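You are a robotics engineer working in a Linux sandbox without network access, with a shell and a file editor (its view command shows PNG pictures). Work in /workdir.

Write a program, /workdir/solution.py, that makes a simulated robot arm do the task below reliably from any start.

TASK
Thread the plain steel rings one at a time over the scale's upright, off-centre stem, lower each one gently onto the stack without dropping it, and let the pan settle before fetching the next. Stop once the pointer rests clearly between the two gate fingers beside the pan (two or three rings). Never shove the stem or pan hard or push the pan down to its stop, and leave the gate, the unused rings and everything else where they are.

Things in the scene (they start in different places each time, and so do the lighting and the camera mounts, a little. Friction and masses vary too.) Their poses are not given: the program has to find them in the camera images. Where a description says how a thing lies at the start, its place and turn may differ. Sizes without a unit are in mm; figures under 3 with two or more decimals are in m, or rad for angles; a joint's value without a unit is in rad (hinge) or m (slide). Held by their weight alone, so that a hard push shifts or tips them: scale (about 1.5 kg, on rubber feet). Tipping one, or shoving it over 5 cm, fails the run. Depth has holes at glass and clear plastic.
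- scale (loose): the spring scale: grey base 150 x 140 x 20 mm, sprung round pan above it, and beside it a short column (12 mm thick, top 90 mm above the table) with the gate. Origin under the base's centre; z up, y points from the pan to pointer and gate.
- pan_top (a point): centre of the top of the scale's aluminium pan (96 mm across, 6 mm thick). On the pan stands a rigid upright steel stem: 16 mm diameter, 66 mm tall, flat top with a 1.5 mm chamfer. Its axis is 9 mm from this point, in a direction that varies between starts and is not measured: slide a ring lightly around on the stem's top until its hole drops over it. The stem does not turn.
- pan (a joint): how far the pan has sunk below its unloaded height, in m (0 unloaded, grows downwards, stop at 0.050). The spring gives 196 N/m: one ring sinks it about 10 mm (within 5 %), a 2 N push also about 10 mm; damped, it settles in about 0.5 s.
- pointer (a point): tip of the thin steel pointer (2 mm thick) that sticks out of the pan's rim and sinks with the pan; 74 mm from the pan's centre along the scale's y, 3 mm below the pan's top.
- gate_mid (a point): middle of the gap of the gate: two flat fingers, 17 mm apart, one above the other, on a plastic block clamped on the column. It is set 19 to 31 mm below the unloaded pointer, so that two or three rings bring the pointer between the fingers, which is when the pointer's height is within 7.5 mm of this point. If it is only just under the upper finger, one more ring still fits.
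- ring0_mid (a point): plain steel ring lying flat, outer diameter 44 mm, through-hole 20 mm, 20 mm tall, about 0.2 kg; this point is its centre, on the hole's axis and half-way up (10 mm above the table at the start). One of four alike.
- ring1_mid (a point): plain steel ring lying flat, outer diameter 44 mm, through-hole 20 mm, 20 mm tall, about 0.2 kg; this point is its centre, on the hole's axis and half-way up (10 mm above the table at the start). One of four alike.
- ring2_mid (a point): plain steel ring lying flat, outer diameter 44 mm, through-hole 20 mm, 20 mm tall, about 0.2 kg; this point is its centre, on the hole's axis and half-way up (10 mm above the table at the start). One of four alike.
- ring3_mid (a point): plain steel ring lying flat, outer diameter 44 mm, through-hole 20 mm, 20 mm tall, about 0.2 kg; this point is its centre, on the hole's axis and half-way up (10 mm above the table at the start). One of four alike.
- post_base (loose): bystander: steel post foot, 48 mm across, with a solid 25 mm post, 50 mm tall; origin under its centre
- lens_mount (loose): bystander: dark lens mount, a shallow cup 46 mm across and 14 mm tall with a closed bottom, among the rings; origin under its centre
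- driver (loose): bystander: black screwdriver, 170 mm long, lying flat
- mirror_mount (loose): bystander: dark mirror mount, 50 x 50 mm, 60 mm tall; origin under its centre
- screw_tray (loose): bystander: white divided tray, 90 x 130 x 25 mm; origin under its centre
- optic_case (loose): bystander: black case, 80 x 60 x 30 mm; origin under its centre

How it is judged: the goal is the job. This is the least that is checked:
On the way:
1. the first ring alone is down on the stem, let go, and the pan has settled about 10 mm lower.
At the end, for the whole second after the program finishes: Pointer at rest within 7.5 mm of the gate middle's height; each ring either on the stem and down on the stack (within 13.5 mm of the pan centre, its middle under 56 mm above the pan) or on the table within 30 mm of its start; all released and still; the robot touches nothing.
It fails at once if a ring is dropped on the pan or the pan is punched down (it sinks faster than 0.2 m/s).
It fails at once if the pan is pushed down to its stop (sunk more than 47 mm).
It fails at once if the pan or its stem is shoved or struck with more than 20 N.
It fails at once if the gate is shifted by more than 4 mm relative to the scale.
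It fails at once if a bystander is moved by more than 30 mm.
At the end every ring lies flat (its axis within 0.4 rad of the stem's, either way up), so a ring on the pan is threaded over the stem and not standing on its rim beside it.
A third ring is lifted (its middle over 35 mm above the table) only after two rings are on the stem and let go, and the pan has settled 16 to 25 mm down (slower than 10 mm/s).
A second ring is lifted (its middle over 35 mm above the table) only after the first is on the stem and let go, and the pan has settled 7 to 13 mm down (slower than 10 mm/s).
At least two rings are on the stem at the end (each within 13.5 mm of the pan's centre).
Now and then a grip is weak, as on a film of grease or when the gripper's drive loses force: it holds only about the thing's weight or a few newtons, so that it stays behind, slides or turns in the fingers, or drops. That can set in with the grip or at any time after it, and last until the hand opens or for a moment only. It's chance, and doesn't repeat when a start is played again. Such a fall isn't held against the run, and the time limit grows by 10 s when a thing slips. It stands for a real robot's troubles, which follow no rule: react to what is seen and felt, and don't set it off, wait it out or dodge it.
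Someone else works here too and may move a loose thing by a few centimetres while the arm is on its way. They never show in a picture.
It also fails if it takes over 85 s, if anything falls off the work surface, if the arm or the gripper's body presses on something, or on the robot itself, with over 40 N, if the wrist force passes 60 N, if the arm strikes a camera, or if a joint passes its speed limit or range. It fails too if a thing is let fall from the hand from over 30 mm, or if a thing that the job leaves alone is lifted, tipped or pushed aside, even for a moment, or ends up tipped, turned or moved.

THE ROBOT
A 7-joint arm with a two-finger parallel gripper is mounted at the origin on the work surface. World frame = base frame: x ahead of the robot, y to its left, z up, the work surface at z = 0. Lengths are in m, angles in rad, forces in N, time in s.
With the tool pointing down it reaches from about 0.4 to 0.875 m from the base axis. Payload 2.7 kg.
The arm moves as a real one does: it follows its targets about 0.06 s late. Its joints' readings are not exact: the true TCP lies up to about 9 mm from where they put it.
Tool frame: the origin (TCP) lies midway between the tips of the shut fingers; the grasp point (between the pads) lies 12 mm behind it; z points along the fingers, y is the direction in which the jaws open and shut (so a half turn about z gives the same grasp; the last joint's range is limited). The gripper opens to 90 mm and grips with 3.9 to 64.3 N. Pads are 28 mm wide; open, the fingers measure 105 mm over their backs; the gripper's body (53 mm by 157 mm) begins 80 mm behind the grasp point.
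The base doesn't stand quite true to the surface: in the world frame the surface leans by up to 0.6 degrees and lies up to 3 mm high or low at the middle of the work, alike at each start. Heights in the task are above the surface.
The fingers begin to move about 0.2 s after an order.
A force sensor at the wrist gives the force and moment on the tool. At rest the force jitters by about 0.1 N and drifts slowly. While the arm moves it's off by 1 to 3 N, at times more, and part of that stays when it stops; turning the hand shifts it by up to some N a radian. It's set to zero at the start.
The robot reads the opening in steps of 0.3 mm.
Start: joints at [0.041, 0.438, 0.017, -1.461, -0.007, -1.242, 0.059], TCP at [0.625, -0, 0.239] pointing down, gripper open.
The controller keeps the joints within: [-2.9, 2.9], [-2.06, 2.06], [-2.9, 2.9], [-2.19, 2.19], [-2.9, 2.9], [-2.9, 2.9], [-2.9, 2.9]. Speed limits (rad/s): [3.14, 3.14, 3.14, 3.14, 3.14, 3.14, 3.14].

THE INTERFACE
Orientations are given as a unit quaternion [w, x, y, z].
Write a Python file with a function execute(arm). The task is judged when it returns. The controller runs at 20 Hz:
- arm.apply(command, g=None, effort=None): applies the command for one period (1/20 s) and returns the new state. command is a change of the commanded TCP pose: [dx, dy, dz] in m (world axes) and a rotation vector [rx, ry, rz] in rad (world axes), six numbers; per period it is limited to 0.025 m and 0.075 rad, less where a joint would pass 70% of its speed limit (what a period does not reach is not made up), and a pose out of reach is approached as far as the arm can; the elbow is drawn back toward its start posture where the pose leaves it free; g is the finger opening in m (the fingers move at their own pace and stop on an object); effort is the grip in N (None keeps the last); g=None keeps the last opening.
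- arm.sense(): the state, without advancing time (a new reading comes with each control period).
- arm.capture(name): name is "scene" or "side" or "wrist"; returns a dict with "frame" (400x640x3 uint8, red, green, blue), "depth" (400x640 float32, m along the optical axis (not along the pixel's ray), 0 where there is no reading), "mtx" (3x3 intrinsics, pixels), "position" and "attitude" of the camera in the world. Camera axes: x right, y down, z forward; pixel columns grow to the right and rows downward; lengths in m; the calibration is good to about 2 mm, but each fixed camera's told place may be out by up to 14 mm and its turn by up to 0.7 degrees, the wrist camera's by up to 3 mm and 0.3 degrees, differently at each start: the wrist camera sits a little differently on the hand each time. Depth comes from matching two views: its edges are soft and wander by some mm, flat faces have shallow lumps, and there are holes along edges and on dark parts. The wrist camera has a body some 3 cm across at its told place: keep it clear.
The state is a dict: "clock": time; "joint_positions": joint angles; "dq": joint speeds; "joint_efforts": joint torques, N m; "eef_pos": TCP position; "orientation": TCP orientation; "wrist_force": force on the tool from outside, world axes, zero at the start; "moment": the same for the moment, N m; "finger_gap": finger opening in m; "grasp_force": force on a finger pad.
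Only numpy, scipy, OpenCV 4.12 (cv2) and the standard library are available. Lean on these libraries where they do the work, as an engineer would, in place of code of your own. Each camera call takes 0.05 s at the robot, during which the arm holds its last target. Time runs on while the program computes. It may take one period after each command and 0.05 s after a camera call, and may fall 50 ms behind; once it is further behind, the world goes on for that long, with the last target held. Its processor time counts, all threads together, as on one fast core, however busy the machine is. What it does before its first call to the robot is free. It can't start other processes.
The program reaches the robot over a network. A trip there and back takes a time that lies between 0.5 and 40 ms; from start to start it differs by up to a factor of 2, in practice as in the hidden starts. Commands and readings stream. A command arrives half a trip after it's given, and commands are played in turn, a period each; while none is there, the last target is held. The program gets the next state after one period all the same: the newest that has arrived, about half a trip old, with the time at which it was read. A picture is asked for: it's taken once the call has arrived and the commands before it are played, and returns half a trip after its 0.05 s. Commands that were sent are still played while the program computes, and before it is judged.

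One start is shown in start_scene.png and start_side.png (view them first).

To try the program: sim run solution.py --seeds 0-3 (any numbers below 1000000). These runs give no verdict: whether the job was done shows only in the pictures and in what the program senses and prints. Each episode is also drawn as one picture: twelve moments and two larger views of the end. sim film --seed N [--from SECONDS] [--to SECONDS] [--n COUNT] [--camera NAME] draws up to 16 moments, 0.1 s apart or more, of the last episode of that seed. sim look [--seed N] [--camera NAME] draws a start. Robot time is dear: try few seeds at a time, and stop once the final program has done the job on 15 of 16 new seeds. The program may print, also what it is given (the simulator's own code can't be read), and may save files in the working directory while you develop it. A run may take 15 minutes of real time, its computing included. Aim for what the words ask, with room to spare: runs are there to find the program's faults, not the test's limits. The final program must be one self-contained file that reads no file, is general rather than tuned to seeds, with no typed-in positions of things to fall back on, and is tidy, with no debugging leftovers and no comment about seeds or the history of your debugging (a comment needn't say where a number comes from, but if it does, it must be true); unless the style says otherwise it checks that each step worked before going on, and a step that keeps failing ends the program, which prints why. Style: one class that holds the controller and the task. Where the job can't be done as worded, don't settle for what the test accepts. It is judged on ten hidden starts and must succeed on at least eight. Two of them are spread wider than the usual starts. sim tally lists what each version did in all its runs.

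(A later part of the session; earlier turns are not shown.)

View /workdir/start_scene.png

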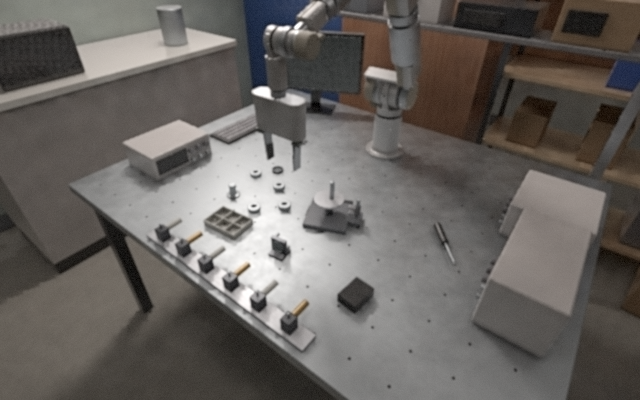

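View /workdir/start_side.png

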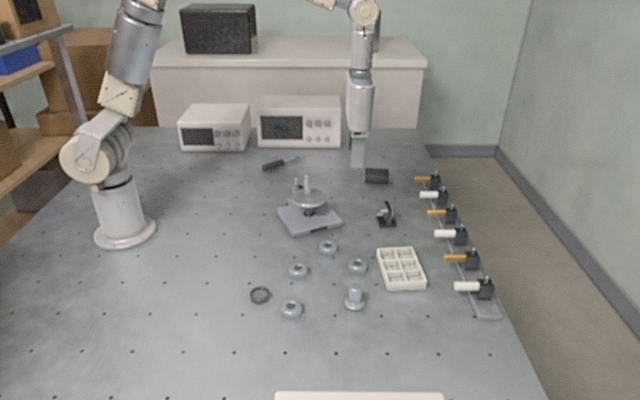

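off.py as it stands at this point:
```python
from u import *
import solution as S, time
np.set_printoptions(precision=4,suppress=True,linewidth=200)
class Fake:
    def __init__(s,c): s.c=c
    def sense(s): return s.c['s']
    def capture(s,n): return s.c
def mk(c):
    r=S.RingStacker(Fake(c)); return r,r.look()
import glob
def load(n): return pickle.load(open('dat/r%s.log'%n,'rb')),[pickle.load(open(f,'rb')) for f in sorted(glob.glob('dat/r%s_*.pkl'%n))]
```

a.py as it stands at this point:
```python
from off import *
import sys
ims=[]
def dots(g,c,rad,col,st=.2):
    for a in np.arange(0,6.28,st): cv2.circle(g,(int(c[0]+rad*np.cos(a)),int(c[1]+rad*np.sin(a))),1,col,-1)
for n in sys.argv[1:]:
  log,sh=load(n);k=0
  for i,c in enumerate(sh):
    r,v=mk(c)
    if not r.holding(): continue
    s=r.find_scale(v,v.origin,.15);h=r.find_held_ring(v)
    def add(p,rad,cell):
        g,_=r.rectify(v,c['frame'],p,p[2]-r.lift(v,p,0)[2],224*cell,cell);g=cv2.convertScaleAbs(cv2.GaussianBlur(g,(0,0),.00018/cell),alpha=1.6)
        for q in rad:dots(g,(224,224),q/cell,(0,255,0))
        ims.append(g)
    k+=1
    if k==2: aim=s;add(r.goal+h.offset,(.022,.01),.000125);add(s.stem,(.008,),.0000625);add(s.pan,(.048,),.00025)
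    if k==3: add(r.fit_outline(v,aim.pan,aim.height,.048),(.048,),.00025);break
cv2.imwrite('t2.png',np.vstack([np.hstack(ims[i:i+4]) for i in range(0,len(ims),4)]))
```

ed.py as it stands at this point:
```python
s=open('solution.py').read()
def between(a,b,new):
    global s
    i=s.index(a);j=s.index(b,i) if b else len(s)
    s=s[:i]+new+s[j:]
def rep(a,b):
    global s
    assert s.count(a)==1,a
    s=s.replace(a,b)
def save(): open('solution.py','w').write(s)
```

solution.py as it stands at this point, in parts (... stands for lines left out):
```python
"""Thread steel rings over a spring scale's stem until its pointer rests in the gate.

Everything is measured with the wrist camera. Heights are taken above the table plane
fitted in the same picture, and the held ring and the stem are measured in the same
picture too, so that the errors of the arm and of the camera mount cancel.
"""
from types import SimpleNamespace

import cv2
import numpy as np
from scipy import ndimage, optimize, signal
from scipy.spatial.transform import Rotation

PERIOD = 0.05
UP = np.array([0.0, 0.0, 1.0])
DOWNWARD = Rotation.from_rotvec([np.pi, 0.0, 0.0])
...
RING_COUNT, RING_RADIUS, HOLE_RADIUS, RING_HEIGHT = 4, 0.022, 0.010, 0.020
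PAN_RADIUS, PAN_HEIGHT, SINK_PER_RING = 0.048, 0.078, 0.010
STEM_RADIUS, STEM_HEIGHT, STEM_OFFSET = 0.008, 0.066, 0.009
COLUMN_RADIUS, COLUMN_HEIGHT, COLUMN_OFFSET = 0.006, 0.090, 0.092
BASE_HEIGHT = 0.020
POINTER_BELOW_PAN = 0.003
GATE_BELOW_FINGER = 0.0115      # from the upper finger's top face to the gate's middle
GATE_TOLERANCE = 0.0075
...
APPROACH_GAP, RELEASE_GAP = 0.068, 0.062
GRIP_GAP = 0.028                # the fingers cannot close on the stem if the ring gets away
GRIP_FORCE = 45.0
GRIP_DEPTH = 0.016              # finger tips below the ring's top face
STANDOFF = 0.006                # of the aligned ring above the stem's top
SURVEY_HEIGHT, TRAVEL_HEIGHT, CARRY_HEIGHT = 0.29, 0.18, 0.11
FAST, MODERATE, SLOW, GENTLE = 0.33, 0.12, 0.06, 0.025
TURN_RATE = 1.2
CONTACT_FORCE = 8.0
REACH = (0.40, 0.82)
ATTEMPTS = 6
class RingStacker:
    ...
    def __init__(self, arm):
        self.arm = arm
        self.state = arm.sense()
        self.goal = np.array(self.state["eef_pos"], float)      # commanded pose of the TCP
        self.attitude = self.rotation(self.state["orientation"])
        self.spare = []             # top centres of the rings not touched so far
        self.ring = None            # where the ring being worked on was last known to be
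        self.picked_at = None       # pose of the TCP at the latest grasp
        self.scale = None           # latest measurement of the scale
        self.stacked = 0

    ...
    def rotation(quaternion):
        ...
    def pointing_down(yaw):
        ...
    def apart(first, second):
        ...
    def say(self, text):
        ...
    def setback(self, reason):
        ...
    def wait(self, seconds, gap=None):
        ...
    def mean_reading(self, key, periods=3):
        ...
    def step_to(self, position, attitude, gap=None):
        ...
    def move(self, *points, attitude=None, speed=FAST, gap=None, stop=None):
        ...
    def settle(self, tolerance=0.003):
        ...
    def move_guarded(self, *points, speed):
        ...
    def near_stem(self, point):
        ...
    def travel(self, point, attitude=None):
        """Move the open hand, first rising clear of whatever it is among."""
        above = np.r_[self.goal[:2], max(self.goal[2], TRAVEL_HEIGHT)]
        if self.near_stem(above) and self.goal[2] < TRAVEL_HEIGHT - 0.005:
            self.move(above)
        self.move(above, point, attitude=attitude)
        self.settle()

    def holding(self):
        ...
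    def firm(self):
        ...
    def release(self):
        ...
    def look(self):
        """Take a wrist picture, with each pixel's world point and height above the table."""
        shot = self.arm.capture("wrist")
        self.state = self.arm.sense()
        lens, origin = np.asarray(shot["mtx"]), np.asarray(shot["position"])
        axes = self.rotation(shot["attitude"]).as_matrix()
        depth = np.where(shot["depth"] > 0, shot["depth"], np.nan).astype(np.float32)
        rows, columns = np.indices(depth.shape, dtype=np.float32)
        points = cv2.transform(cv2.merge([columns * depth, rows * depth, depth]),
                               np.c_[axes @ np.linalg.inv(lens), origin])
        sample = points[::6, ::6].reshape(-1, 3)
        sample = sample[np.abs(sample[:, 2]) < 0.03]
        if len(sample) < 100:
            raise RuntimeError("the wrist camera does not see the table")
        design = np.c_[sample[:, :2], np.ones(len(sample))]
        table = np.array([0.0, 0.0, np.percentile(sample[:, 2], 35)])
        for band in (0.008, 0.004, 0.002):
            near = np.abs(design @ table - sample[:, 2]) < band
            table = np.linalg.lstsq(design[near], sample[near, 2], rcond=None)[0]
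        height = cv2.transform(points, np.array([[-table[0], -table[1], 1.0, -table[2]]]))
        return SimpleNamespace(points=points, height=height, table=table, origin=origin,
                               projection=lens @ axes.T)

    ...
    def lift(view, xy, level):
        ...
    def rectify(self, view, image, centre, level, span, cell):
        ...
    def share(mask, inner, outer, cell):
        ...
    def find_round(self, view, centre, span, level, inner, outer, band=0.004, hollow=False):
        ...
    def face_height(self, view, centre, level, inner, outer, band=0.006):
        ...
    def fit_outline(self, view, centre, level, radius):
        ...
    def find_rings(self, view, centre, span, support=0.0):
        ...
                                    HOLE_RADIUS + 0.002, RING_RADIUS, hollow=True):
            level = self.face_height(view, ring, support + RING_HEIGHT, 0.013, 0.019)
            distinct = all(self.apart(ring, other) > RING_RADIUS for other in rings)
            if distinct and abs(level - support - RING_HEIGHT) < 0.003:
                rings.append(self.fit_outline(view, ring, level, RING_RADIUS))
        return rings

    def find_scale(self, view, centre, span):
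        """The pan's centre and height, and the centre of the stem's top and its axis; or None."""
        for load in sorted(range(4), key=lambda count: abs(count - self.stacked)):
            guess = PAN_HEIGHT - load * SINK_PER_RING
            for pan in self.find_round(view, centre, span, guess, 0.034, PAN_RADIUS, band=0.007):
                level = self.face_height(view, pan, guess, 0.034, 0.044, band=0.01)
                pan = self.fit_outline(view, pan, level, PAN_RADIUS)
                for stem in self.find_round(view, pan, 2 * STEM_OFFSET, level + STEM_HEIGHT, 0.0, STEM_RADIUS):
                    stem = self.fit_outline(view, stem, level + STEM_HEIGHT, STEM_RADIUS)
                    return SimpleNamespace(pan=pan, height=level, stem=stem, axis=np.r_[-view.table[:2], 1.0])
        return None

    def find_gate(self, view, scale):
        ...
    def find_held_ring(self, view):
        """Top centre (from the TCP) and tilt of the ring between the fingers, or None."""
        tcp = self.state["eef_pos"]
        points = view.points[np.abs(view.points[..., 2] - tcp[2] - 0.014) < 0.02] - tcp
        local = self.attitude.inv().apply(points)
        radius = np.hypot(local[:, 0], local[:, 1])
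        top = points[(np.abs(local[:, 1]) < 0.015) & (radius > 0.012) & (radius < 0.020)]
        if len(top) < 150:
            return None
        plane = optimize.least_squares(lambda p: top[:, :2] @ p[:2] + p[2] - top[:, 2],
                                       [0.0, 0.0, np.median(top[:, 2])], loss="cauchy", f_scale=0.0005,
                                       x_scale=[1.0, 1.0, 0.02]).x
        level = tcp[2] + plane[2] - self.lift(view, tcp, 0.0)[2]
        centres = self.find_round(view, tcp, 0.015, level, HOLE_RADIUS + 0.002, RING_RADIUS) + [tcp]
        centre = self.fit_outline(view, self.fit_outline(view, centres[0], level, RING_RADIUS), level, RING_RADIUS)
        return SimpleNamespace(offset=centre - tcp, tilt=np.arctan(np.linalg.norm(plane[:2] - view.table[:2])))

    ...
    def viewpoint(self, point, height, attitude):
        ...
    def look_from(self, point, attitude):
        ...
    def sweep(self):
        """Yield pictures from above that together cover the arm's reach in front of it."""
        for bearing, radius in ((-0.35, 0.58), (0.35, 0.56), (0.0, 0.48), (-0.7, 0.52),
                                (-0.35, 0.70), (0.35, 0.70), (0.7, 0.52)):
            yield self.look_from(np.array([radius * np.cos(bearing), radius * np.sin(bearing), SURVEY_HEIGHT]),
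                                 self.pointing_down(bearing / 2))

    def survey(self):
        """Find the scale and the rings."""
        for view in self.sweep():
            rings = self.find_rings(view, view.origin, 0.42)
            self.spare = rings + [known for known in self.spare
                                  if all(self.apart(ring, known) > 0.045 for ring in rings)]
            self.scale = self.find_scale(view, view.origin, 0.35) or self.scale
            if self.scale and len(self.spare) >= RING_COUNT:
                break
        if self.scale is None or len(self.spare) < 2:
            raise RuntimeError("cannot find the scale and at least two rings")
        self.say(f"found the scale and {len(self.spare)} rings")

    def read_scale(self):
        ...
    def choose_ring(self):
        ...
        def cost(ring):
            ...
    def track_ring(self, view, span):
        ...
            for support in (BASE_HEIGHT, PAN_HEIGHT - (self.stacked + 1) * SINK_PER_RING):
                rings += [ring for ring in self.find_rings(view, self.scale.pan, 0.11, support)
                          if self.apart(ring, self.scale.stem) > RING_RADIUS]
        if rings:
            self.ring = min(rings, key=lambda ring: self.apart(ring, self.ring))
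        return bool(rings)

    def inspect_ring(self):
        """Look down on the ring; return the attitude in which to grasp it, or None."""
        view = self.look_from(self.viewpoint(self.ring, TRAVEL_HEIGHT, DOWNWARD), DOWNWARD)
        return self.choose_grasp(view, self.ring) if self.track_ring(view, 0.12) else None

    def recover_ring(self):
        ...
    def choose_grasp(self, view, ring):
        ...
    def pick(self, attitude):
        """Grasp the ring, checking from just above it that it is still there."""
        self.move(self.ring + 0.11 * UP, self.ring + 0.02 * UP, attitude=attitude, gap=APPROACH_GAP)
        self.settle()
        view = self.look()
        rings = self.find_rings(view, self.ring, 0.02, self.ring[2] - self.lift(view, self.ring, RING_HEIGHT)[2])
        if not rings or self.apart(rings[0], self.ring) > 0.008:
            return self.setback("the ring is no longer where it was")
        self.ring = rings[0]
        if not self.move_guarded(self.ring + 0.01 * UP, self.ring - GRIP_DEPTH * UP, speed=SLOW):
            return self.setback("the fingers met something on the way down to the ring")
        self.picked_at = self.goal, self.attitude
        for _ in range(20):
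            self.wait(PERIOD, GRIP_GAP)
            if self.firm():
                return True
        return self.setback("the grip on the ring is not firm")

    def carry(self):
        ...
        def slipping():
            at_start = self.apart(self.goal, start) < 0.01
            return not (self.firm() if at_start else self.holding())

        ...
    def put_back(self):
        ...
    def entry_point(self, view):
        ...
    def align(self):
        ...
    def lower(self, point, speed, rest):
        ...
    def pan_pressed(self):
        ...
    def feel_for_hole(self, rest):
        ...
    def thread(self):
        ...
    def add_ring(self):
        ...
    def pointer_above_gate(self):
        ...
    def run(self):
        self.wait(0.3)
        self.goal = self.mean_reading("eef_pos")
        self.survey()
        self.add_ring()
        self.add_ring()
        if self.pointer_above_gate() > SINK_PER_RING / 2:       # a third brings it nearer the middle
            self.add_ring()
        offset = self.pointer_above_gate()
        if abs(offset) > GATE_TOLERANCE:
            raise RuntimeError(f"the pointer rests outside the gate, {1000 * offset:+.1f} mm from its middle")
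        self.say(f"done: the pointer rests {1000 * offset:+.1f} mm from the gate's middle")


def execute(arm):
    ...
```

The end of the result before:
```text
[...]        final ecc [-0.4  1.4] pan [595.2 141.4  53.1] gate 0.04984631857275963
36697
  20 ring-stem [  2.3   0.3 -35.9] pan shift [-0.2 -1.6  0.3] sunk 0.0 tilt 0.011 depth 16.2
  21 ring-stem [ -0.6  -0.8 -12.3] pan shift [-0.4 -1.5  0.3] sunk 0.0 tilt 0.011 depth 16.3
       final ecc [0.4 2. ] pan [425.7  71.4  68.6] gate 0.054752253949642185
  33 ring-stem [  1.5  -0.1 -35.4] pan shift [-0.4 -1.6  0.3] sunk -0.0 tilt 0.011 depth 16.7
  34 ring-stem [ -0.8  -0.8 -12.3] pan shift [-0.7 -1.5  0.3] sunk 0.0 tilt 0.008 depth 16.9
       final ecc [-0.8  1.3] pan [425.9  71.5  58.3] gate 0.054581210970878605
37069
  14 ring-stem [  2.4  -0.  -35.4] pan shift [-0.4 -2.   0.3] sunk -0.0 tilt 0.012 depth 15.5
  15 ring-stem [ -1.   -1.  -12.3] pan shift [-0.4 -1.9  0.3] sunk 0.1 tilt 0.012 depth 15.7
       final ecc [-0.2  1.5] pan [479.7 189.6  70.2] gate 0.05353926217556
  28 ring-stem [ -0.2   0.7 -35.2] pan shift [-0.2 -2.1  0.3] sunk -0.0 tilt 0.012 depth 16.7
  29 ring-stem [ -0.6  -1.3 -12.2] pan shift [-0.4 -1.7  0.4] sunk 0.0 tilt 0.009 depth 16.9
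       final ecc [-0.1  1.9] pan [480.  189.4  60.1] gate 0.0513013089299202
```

```bash
cd /workdir; cat > a.py <<'E'
from off import *
np.set_printoptions(precision=1)
for n in (36048,35959,36102):
 log,sh=load(n)
 for c in sh:
    r,v=mk(c)
    if r.holding():
        h=r.find_held_ring(v);lv=r.goal[2]+h.offset[2]-r.lift(v,r.goal,0)[2]
        print(n,round(c['s']['clock'],1),r.attitude.inv().apply(h.offset)*1e3,[r.attitude.inv().apply(p-r.goal)*1e3 for p in r.find_round(v,r.goal,.015,lv,.012,.022)])
 print([(round(l[2]['clock'],2),round(l[2]['grasp_force'])) for l in log if 1<l[2]['grasp_force']<40])
E
python3 a.py
```

```text
36048 9.9 [  0.2  -1.1 -15.7] [array([  5.2,  -6.3, -15.6])]
36048 10.8 [  0.6  -1.9 -15.5] []
36048 12.0 [  0.2  -0.8 -15.6] []
36048 22.6 [  0.3  -1.5 -16.4] []
36048 23.5 [  0.6  -1.4 -16.1] []
36048 24.8 [  6.4 -11.4 -16.2] [array([  6. ,  -5.3, -16.2])]
36048 35.2 [  0.4  -1.9 -15.7] []
36048 36.2 [  0.2  -1.5 -15.7] []
36048 37.4 [ -0.2  -0.8 -15.8] [array([  5.5,  -5.9, -15.8]), array([  5.8,  -2.5, -15.8])]
[(7.83, 1)]
35959 13.4 [ -0.2   3.3 -10.8] [array([  3.8,   6.5, -10.9]), array([  3.1,  -2.6, -10.8])]
35959 14.3 [  1.    2.  -10.6] [array([  4.4,  -3.3, -10.6]), array([  5.4,   3.3, -10.7]), array([  5.2,   6.1, -10.7])]
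35959 15.6 [  0.8   2.6 -10.7] [array([  4.8,   1.4, -10.8])]
35959 25.7 [ -0.7   2.6 -16.1] []
35959 26.7 [ -0.7   2.7 -15.9] []
35959 27.9 [ -0.3   2.5 -15.9] []
35959 38.9 [  1.2   1.4 -16.8] []
35959 39.8 [  0.6   1.8 -16.7] []
35959 41.0 [  0.3   2.7 -16.7] []
[(12.76, 16), (12.81, 14)]
36102 9.5 [  0.    1.1 -15.5] []
36102 10.6 [  1.2   0.  -15.3] []
36102 11.8 [  0.7   0.8 -15.4] []
36102 22.2 [ -0.8   1.2 -16.1] []
36102 23.1 [ -0.5   0.8 -15.8] []
36102 24.3 [ -0.2   0.8 -15.8] []
36102 40.9 [  0.2   0.7 -16.4] []
36102 41.8 [  0.5  -0.1 -12.7] []
36102 43.2 [  0.1   0.8 -12.9] []
[(7.9, 2), (20.25, 1), (32.7, 1), (32.9, 25), (32.95, 13), (33.0, 12), (33.05, 12), (33.1, 12), (33.15, 12), (33.2, 12), (33.25, 12), (33.3, 12), (33.35, 12), (33.4, 12), (33.45, 12), (33.5, 12), (33.55, 12), (33.6, 12), (33.65, 12), (41.13, 22), (41.18, 15)]
```

```bash
cd /workdir; cat > e3.py <<'E'
from ed import *
between("        centres = self.find_round(view, tcp","        return SimpleNamespace(offset",'''        centre = self.fit_outline(view, tcp, level, RING_RADIUS)
        centre = self.fit_outline(view, centre, level, RING_RADIUS)
''')
rep('''        tcp = self.state["eef_pos"]
''','''        tcp = view.origin + view.axes @ self.tcp_in_camera
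''')
rep('''origin=origin,
''','''origin=origin, axes=axes,
''')
rep('''        self.spare = []  ''','''        self.tcp_in_camera = None   # gives the TCP's position at the very instant of a picture
        self.spare = []  ''')
rep('''        self.wait(0.3)
        self.goal = self.mean_reading("eef_pos")
        self.survey()''','''        self.calibrate()
        self.survey()''')
rep('''    def survey(self)''','''    def calibrate(self):
        """With the arm at rest, note where the TCP is, in the world and in the camera's frame."""
        self.wait(0.3)
        self.goal = self.mean_reading("eef_pos")
        view = self.look()
        self.tcp_in_camera = view.axes.T @ (self.mean_reading("eef_pos") - view.origin)

    def survey(self)''')
save()
E
python3 e3.py; rm dat/r*
cat > inj.sh <<'E'
# usage: inj.sh seeds "{grasp_no: delay}" aim_error
cat solution.py > dev.py
cat >> dev.py <<F

_ex0 = execute
_ep = RingStacker.entry_point
def _bad(self, view):
    e = _ep(self, view)
    a = 1 + 2.2*self.stacked
    return None if e is None else e + $3*np.array([np.cos(a), np.sin(a), 0])
RingStacker.entry_point = _bad
def execute(arm):
    plan = $2
    class Inj:
        n=0; t=None; g=None
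        sense=staticmethod(arm.sense); capture=staticmethod(arm.capture)
        def apply(s,c,g=None,effort=None):
            st=arm.sense()
            if g is not None: s.g=g
            if s.g!=GRIP_GAP: s.t=None
            elif s.t is None and st['grasp_force']>30: s.t=st['clock']; s.n+=1
            g=s.g
            if s.t is not None and s.n in plan and 0<=st['clock']-s.t-plan[s.n]+.2<.3: g=.05
            return arm.apply(c,g,effort)
    _ex0(Inj())
F
cat rec.txt >> dev.py; sim run dev.py --seeds $1
E
sh inj.sh 13 "{}" 0.0055; sh inj.sh 14-15 "{1:0.9,3:3.0,5:4.4}" 0;  sh inj.sh 16-17 "{1:1.9,3:1.5}" 0
```

```text
seed 13: ran (37.53 s, 0.2 s of it while the program computed)
  peaks (forces smoothed over 0.04 s; joint_speed as a share of its limit): {'wrist_N': 8.64, 'joint_speed': 0.37}; upsets: ['ring0 was moved 32 mm at 6.1 s']
  printed:
    [  5.3 s] found the scale and 4 rings
    [ 21.5 s] ring 1 is on the stack, and the pan has settled 9.9 mm down
    [ 36.2 s] ring 2 is on the stack, and the pan has settled 20.2 mm down
    [ 36.2 s] done: the pointer rests +4.8 mm from the gate's middle
    dat/r79972
seed 13 drawn, picture: /workdir/pics/film_16_13.png
1 run
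seed 14: ran (53.93 s, 0.23 s of it while the program computed)
  peaks (forces smoothed over 0.04 s; joint_speed as a share of its limit): {'wrist_N': 8.13, 'joint_speed': 0.47}
  printed:
    [  4.0 s] found the scale and 4 rings
    [  9.5 s] the grip gave way
    [ 29.3 s] ring 1 is on the stack, and the pan has settled 10.2 mm down
    [ 36.9 s] the ring has slipped in the fingers
    [ 39.7 s] ring 2 is on the stack, and the pan has settled 19.9 mm down
    [ 52.6 s] ring 3 is on the stack, and the pan has settled 29.8 mm down
    [ 52.6 s] done: the pointer rests -2.9 mm from the gate's middle
    dat/r79928
seed 15: ran (23.75 s, 0.32 s of it while the program computed)
  peaks (forces smoothed over 0.04 s; joint_speed as a share of its limit): {'wrist_N': 3.56, 'joint_speed': 0.3}
  printed:
    [  4.0 s] found the scale and 4 rings
    [  9.3 s] the grip gave way
    [ 22.4 s] giving up: the ring does not lie flat anywhere the hand can grasp it
    dat/r79909
seed 14 drawn, picture: /workdir/pics/film_18_14.png
seed 15 drawn, picture: /workdir/pics/film_18_15.png
2 run
seed 16: ran (51.73 s, 0.41 s of it while the program computed)
  peaks (forces smoothed over 0.04 s; joint_speed as a share of its limit): {'wrist_N': 8.76, 'joint_speed': 0.46}; upsets: ['ring0 was moved 20 mm at 1.1 s']
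  printed:
    [  7.2 s] found the scale and 4 rings
    [ 13.6 s] the ring has slipped in the fingers
    [ 28.6 s] ring 1 is on the stack, and the pan has settled 9.8 mm down
    [ 34.5 s] the grip gave way
    [ 50.3 s] ring 2 is on the stack, and the pan has settled 20.2 mm down
    [ 50.3 s] done: the pointer rests -0.5 mm from the gate's middle
    dat/r79965
seed 17: ran (72.34 s, 0.23 s of it while the program computed)
  peaks (forces smoothed over 0.04 s; joint_speed as a share of its limit): {'wrist_N': 16.64, 'joint_speed': 0.4}
  printed:
    [  4.0 s] found the scale and 4 rings
    [ 10.3 s] the ring has slipped in the fingers
    [ 17.0 s] the grip gave way
    [ 27.3 s] the grip gave way
    [ 46.2 s] ring 1 is on the stack, and the pan has settled 10.0 mm down
    [ 58.7 s] ring 2 is on the stack, and the pan has settled 19.9 mm down
    [ 71.0 s] ring 3 is on the stack, and the pan has settled 30.0 mm down
    [ 71.0 s] done: the pointer rests -3.9 mm from the gate's middle
    dat/r80169
seed 16 drawn, picture: /workdir/pics/film_20_16.png
seed 17 drawn, picture: /workdir/pics/film_20_17.png
2 run
```

```bash
cd /workdir; python3 pl.py 79909; cp t2.png t3.png; python3 pl.py 80169 8 47
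```

View /workdir/t3.png

View /workdir/t2.png

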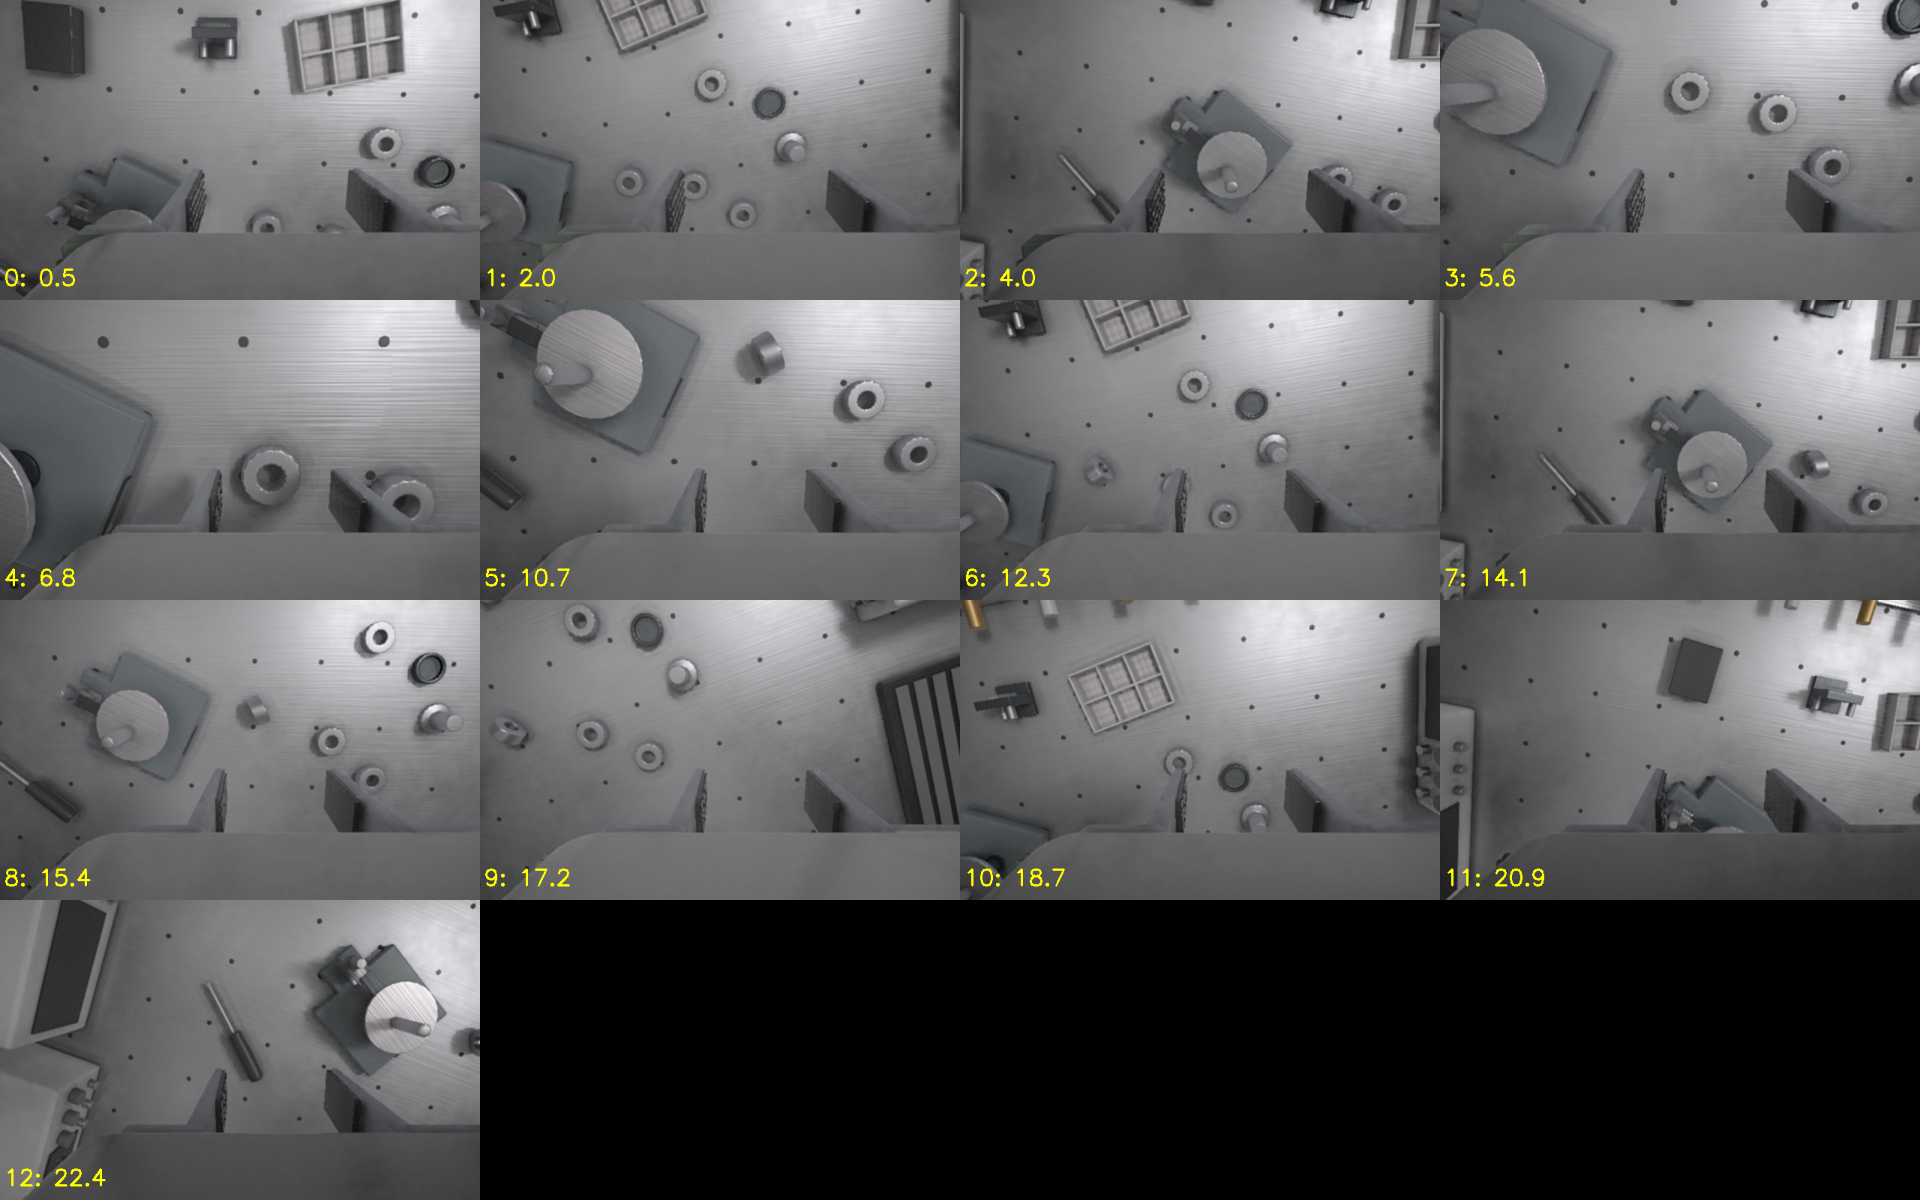

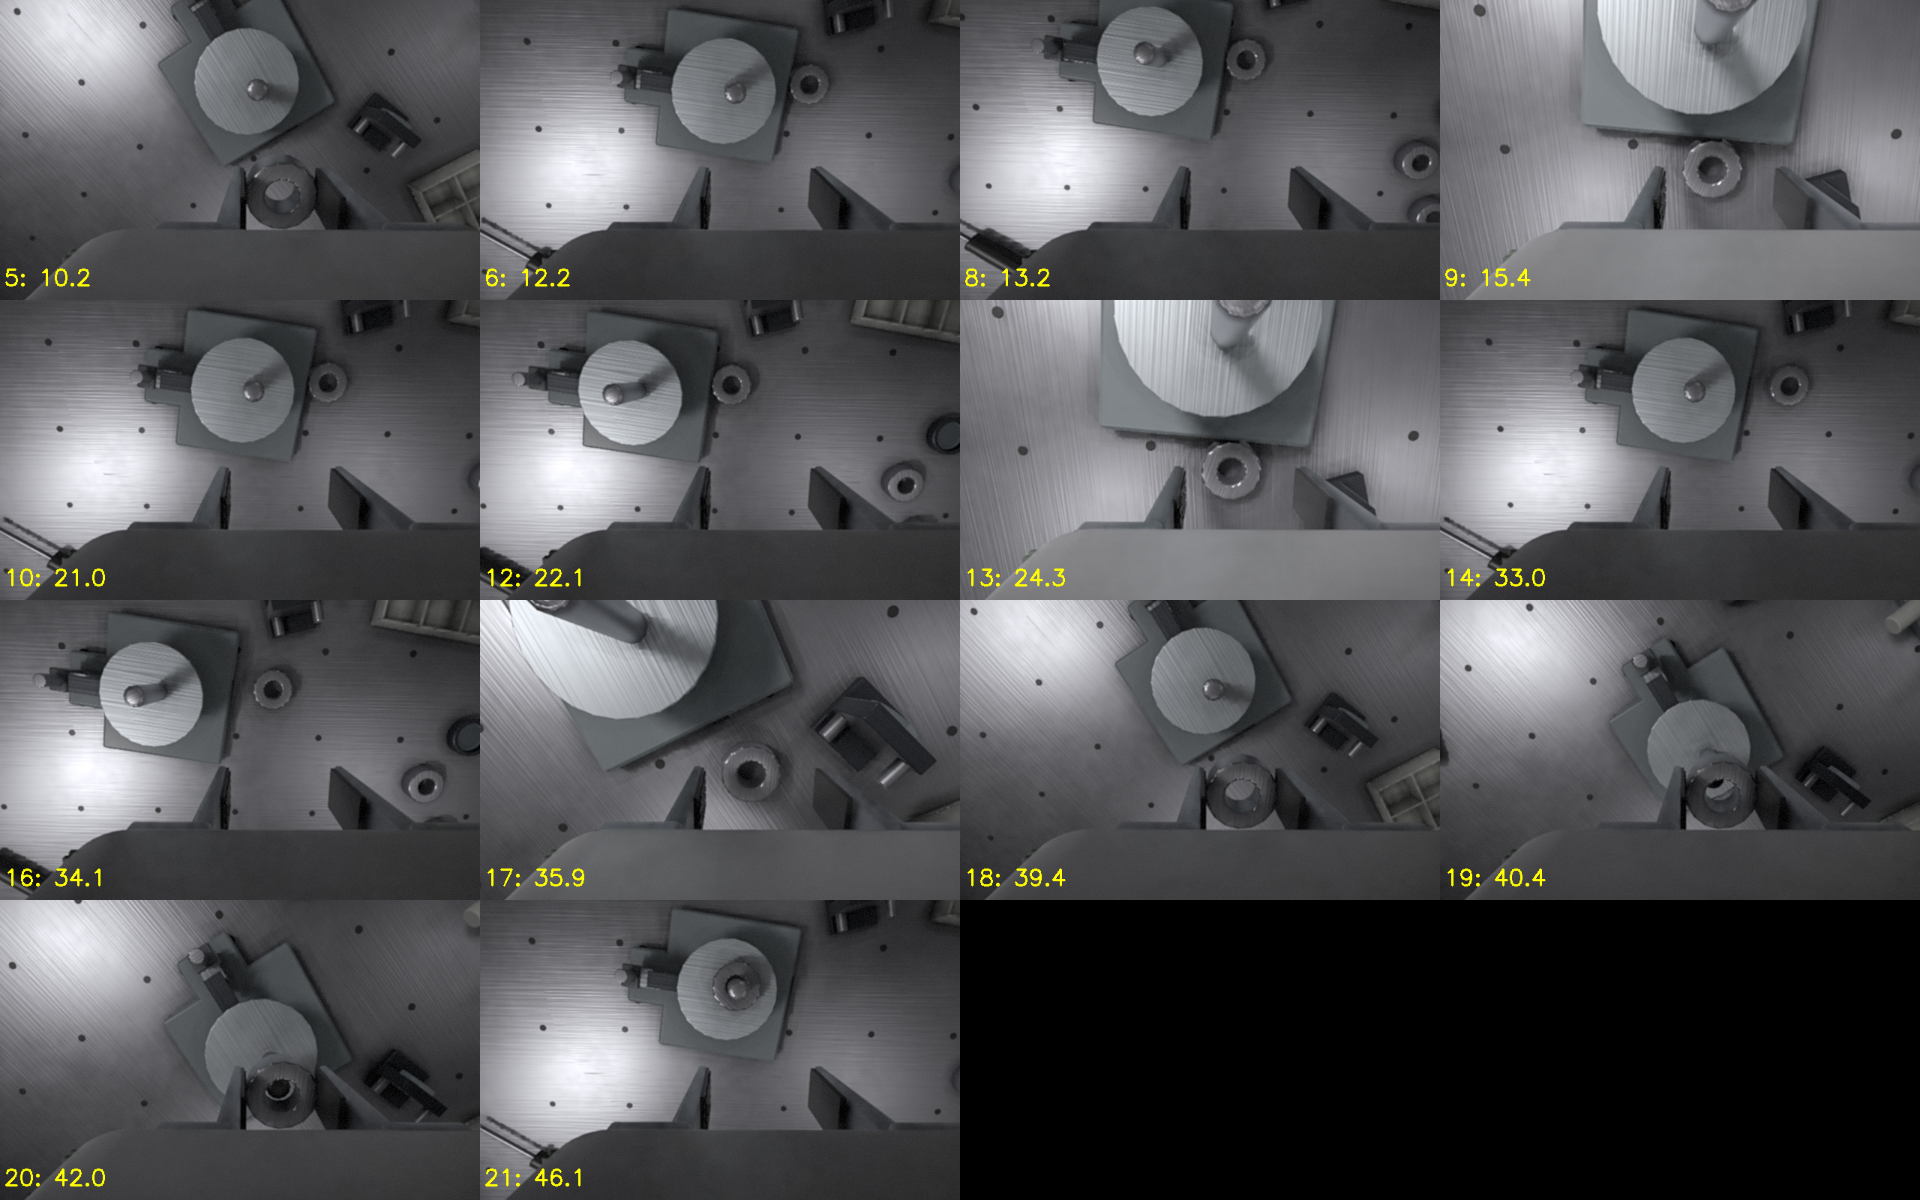

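```bash
cd /workdir; cat > e4.py <<'E'
from ed import *
rep("from types import","from itertools import chain\nfrom types import")
rep('''    def find_scale(self''','''    def find_standing_ring(self, view):
        """Centre and axis of the ring being worked on if it has landed on its rim, or None."""
        labels, _ = ndimage.label(view.height > 0.034)
        for label, box in enumerate(ndimage.find_objects(labels), 1):
            cap = labels[box] == label
            if cap.sum() < 100 or abs(np.percentile(view.height[box][cap], 95) - 2 * RING_RADIUS) > 0.003:
                continue
            corners = cv2.boxPoints(cv2.minAreaRect(1000 * view.points[box][cap][:, :2])) / 1000.0
            axis, chord = sorted(np.diff(corners[:3], axis=0), key=np.linalg.norm)
            centre = self.lift(view, corners.mean(axis=0), RING_RADIUS)
            if (abs(np.linalg.norm(axis) - RING_HEIGHT) < 0.007 and 0.030 < np.linalg.norm(chord) < 0.046
                    and self.apart(centre, self.ring) < 0.3 and np.linalg.norm(centre) < REACH[1]):
                return centre, np.r_[axis / np.linalg.norm(axis), 0.0]
        return None

    def find_neighbours(self, view, point):
        """Everything around a ring that is higher than a point in it, as offsets from that point."""
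        hand = cv2.dilate((view.points[..., 2] > self.goal[2] - 0.01).astype(np.uint8), np.ones((13, 13), np.uint8))
        points = view.points[(hand == 0) & (view.points[..., 2] > point[2] + 0.002)][::2] - point
        radius = np.linalg.norm(points[:, :2], axis=1)
        stem = self.scale.stem - np.outer(np.linspace(0.0, STEM_HEIGHT, 30), UP)
        return np.r_[points[(radius > RING_RADIUS + 0.008) & (radius < 0.12)], stem - point]

    def find_scale(self''')
between("    def inspect_ring","        self.settle()\n        view = self.look()\n        rings =",'''    def look_at_ring(self):
        return self.look_from(self.viewpoint(self.ring, TRAVEL_HEIGHT, DOWNWARD), DOWNWARD)

    def inspect_ring(self):
        """Look down on the ring; return the attitude in which to grasp it, or None."""
        view = self.look_at_ring()
        return self.choose_grasp(view) if self.track_ring(view, 0.12) else None

    def lay_flat(self):
        """Nudge a ring that stands on its rim over with the finger tips, toward the freer side."""
        view = self.look_at_ring()
        standing = self.find_standing_ring(view)
        if standing is None:
            return
        centre, axis = standing
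        points = self.find_neighbours(view, centre - 0.015 * UP)
        axis = max((axis, -axis), key=lambda way: np.sort(np.linalg.norm((points - 0.035 * way)[:, :2], axis=1))[4])
        attitude = self.pointing_down(np.arctan2(axis[1], axis[0]) % np.pi - np.pi / 2)
        start = centre - 0.028 * axis + 0.014 * UP
        self.move(np.r_[start[:2], TRAVEL_HEIGHT], attitude=attitude, gap=0.0)
        if self.move_guarded(start + 0.035 * UP, start, speed=np.array([MODERATE, SLOW])):
            self.move_guarded(start + 0.034 * axis, speed=SLOW)
        self.ring = centre + 0.032 * axis

    def recover_ring(self):
        """Find the same ring again after a setback; return the attitude in which to grasp it."""
        for view in chain([self.look_at_ring()], self.sweep()):
            standing = self.find_standing_ring(view)
            if standing:
                self.say("the ring stands on its rim")
                self.ring = standing[0]
                self.lay_flat()
            if standing or self.track_ring(view, 0.4):
                attitude = self.inspect_ring()
                if attitude is not None:
                    return attitude
        raise RuntimeError("the ring does not lie flat anywhere the hand can grasp it")

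    def choose_grasp(self, view):
        """The hand's attitude that keeps fingers and body clear of the ring's neighbours, or None."""
        points = self.find_neighbours(view, self.ring - GRIP_DEPTH * UP)
        bearing = np.arctan2(self.ring[1], self.ring[0])
        options = []
        for yaw in bearing / 2 + np.radians(np.arange(-90, 91, 7.5)):
            x, y, z = np.abs(self.pointing_down(yaw).inv().apply(points)).T
            fingers = np.linalg.norm(np.maximum([x - 0.014, y - APPROACH_GAP / 2 - 0.008], 0), axis=0)
            body = np.linalg.norm(np.maximum([x - 0.035, y - 0.087, 0.092 - z], 0), axis=0)
            clearance = np.sort(np.minimum(fingers, body))[4]       # a few points may be noise
            options.append((min(clearance, 0.02) - 0.002 * abs(yaw), clearance, yaw))
        _, clearance, yaw = max(options)
        return self.pointing_down(yaw) if clearance > 0.001 else None

    def pick(self, attitude):
        """Grasp the ring, checking from just above it that it is still there."""
        above = np.r_[self.ring[:2], TRAVEL_HEIGHT]
        if self.near_stem(above):
            self.move(above, attitude=attitude, gap=APPROACH_GAP)
        self.move(above, self.ring + 0.02 * UP, attitude=attitude, gap=APPROACH_GAP)
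''')
rep("Move the open hand,","Move the empty hand,")
rep("at_start = self.apart(self.goal, start) < 0.01","at_start = np.linalg.norm(self.goal - start) < 0.03")
save()
E
python3 e4.py; cat > a.py <<'E'
from off import *
for f in glob.glob('dat/r*.log'):
 n=f[5:-4];log,sh=load(n)
 for i,c in enumerate(sh):
    r,v=mk(c);r.ring=r.goal;s=r.find_standing_ring(v)
    if s: print(n,i,s)
 print(n,[(round(l[2]['clock'],1),l[2]['wrist_force'].round().tolist()) for l in log if np.linalg.norm(l[2]['wrist_force'])>6])
E
python3 a.py; rm dat/r*; sh inj.sh 15 "{1:0.9,2:0.9,3:0.85}" 0;  sh inj.sh 18 "{1:2.0,2:2.3,3:2.5}" 0
```

```text
79909 5 (array([ 0.5037, -0.0031,  0.0279]), array([ 0.5096, -0.8604,  0.    ], dtype=float32))
79909 6 (array([ 0.5079, -0.0033,  0.0293]), array([ 0.5404, -0.8414,  0.    ], dtype=float32))
79909 7 (array([0.5011, 0.0016, 0.0269]), array([ 0.4514, -0.8923,  0.    ], dtype=float32))
79909 8 (array([ 0.5042, -0.0018,  0.0286]), array([ 0.5575, -0.8302,  0.    ], dtype=float32))
79909 []
79965 [(33.0, [-2.0, 1.0, 7.0]), (33.0, [-2.0, 1.0, 10.0])]
79928 [(33.6, [-1.0, 1.0, 7.0]), (33.7, [-2.0, 1.0, 9.0])]
79972 [(26.2, [-1.0, 2.0, 8.0]), (26.2, [-1.0, 1.0, 7.0])]
80169 [(29.5, [-2.0, -0.0, 6.0]), (29.5, [-3.0, 1.0, 17.0]), (29.6, [-4.0, 1.0, 18.0]), (50.6, [-1.0, 1.0, 6.0]), (50.6, [-1.0, 1.0, 8.0])]
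seed 15: ran (63.6 s, 0.21 s of it while the program computed)
  peaks (forces smoothed over 0.04 s; joint_speed as a share of its limit): {'wrist_N': 3.68, 'joint_speed': 0.44}
  printed:
    [  4.0 s] found the scale and 4 rings
    [  9.4 s] the grip gave way
    [ 15.8 s] the grip gave way
    [ 18.6 s] the ring stands on its rim
    [ 26.5 s] the ring stands on its rim
    [ 34.5 s] the ring stands on its rim
    [ 42.1 s] the ring stands on its rim
    [ 50.1 s] the ring stands on its rim
    [ 62.2 s] giving up: the ring does not lie flat anywhere the hand can grasp it
    dat/r79909
seed 15 drawn, picture: /workdir/pics/film_21_15.png
1 run
seed 18: ran (60.53 s, 0.27 s of it while the program computed)
  peaks (forces smoothed over 0.04 s; joint_speed as a share of its limit): {'wrist_N': 7.67, 'joint_speed': 0.42}; upsets: ['ring0 was moved 35 mm at 27.1 s']
  printed:
    [  5.4 s] found the scale and 4 rings
    [ 11.5 s] the ring has slipped in the fingers
    [ 20.6 s] the ring has slipped in the fingers
    [ 30.4 s] the ring has slipped in the fingers
    [ 46.1 s] ring 1 is on the stack, and the pan has settled 9.1 mm down
    [ 59.1 s] ring 2 is on the stack, and the pan has settled 19.4 mm down
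    [ 59.1 s] done: the pointer rests -0.4 mm from the gate's middle
    dat/r80130
seed 18 drawn, picture: /workdir/pics/film_22_18.png
1 run
```

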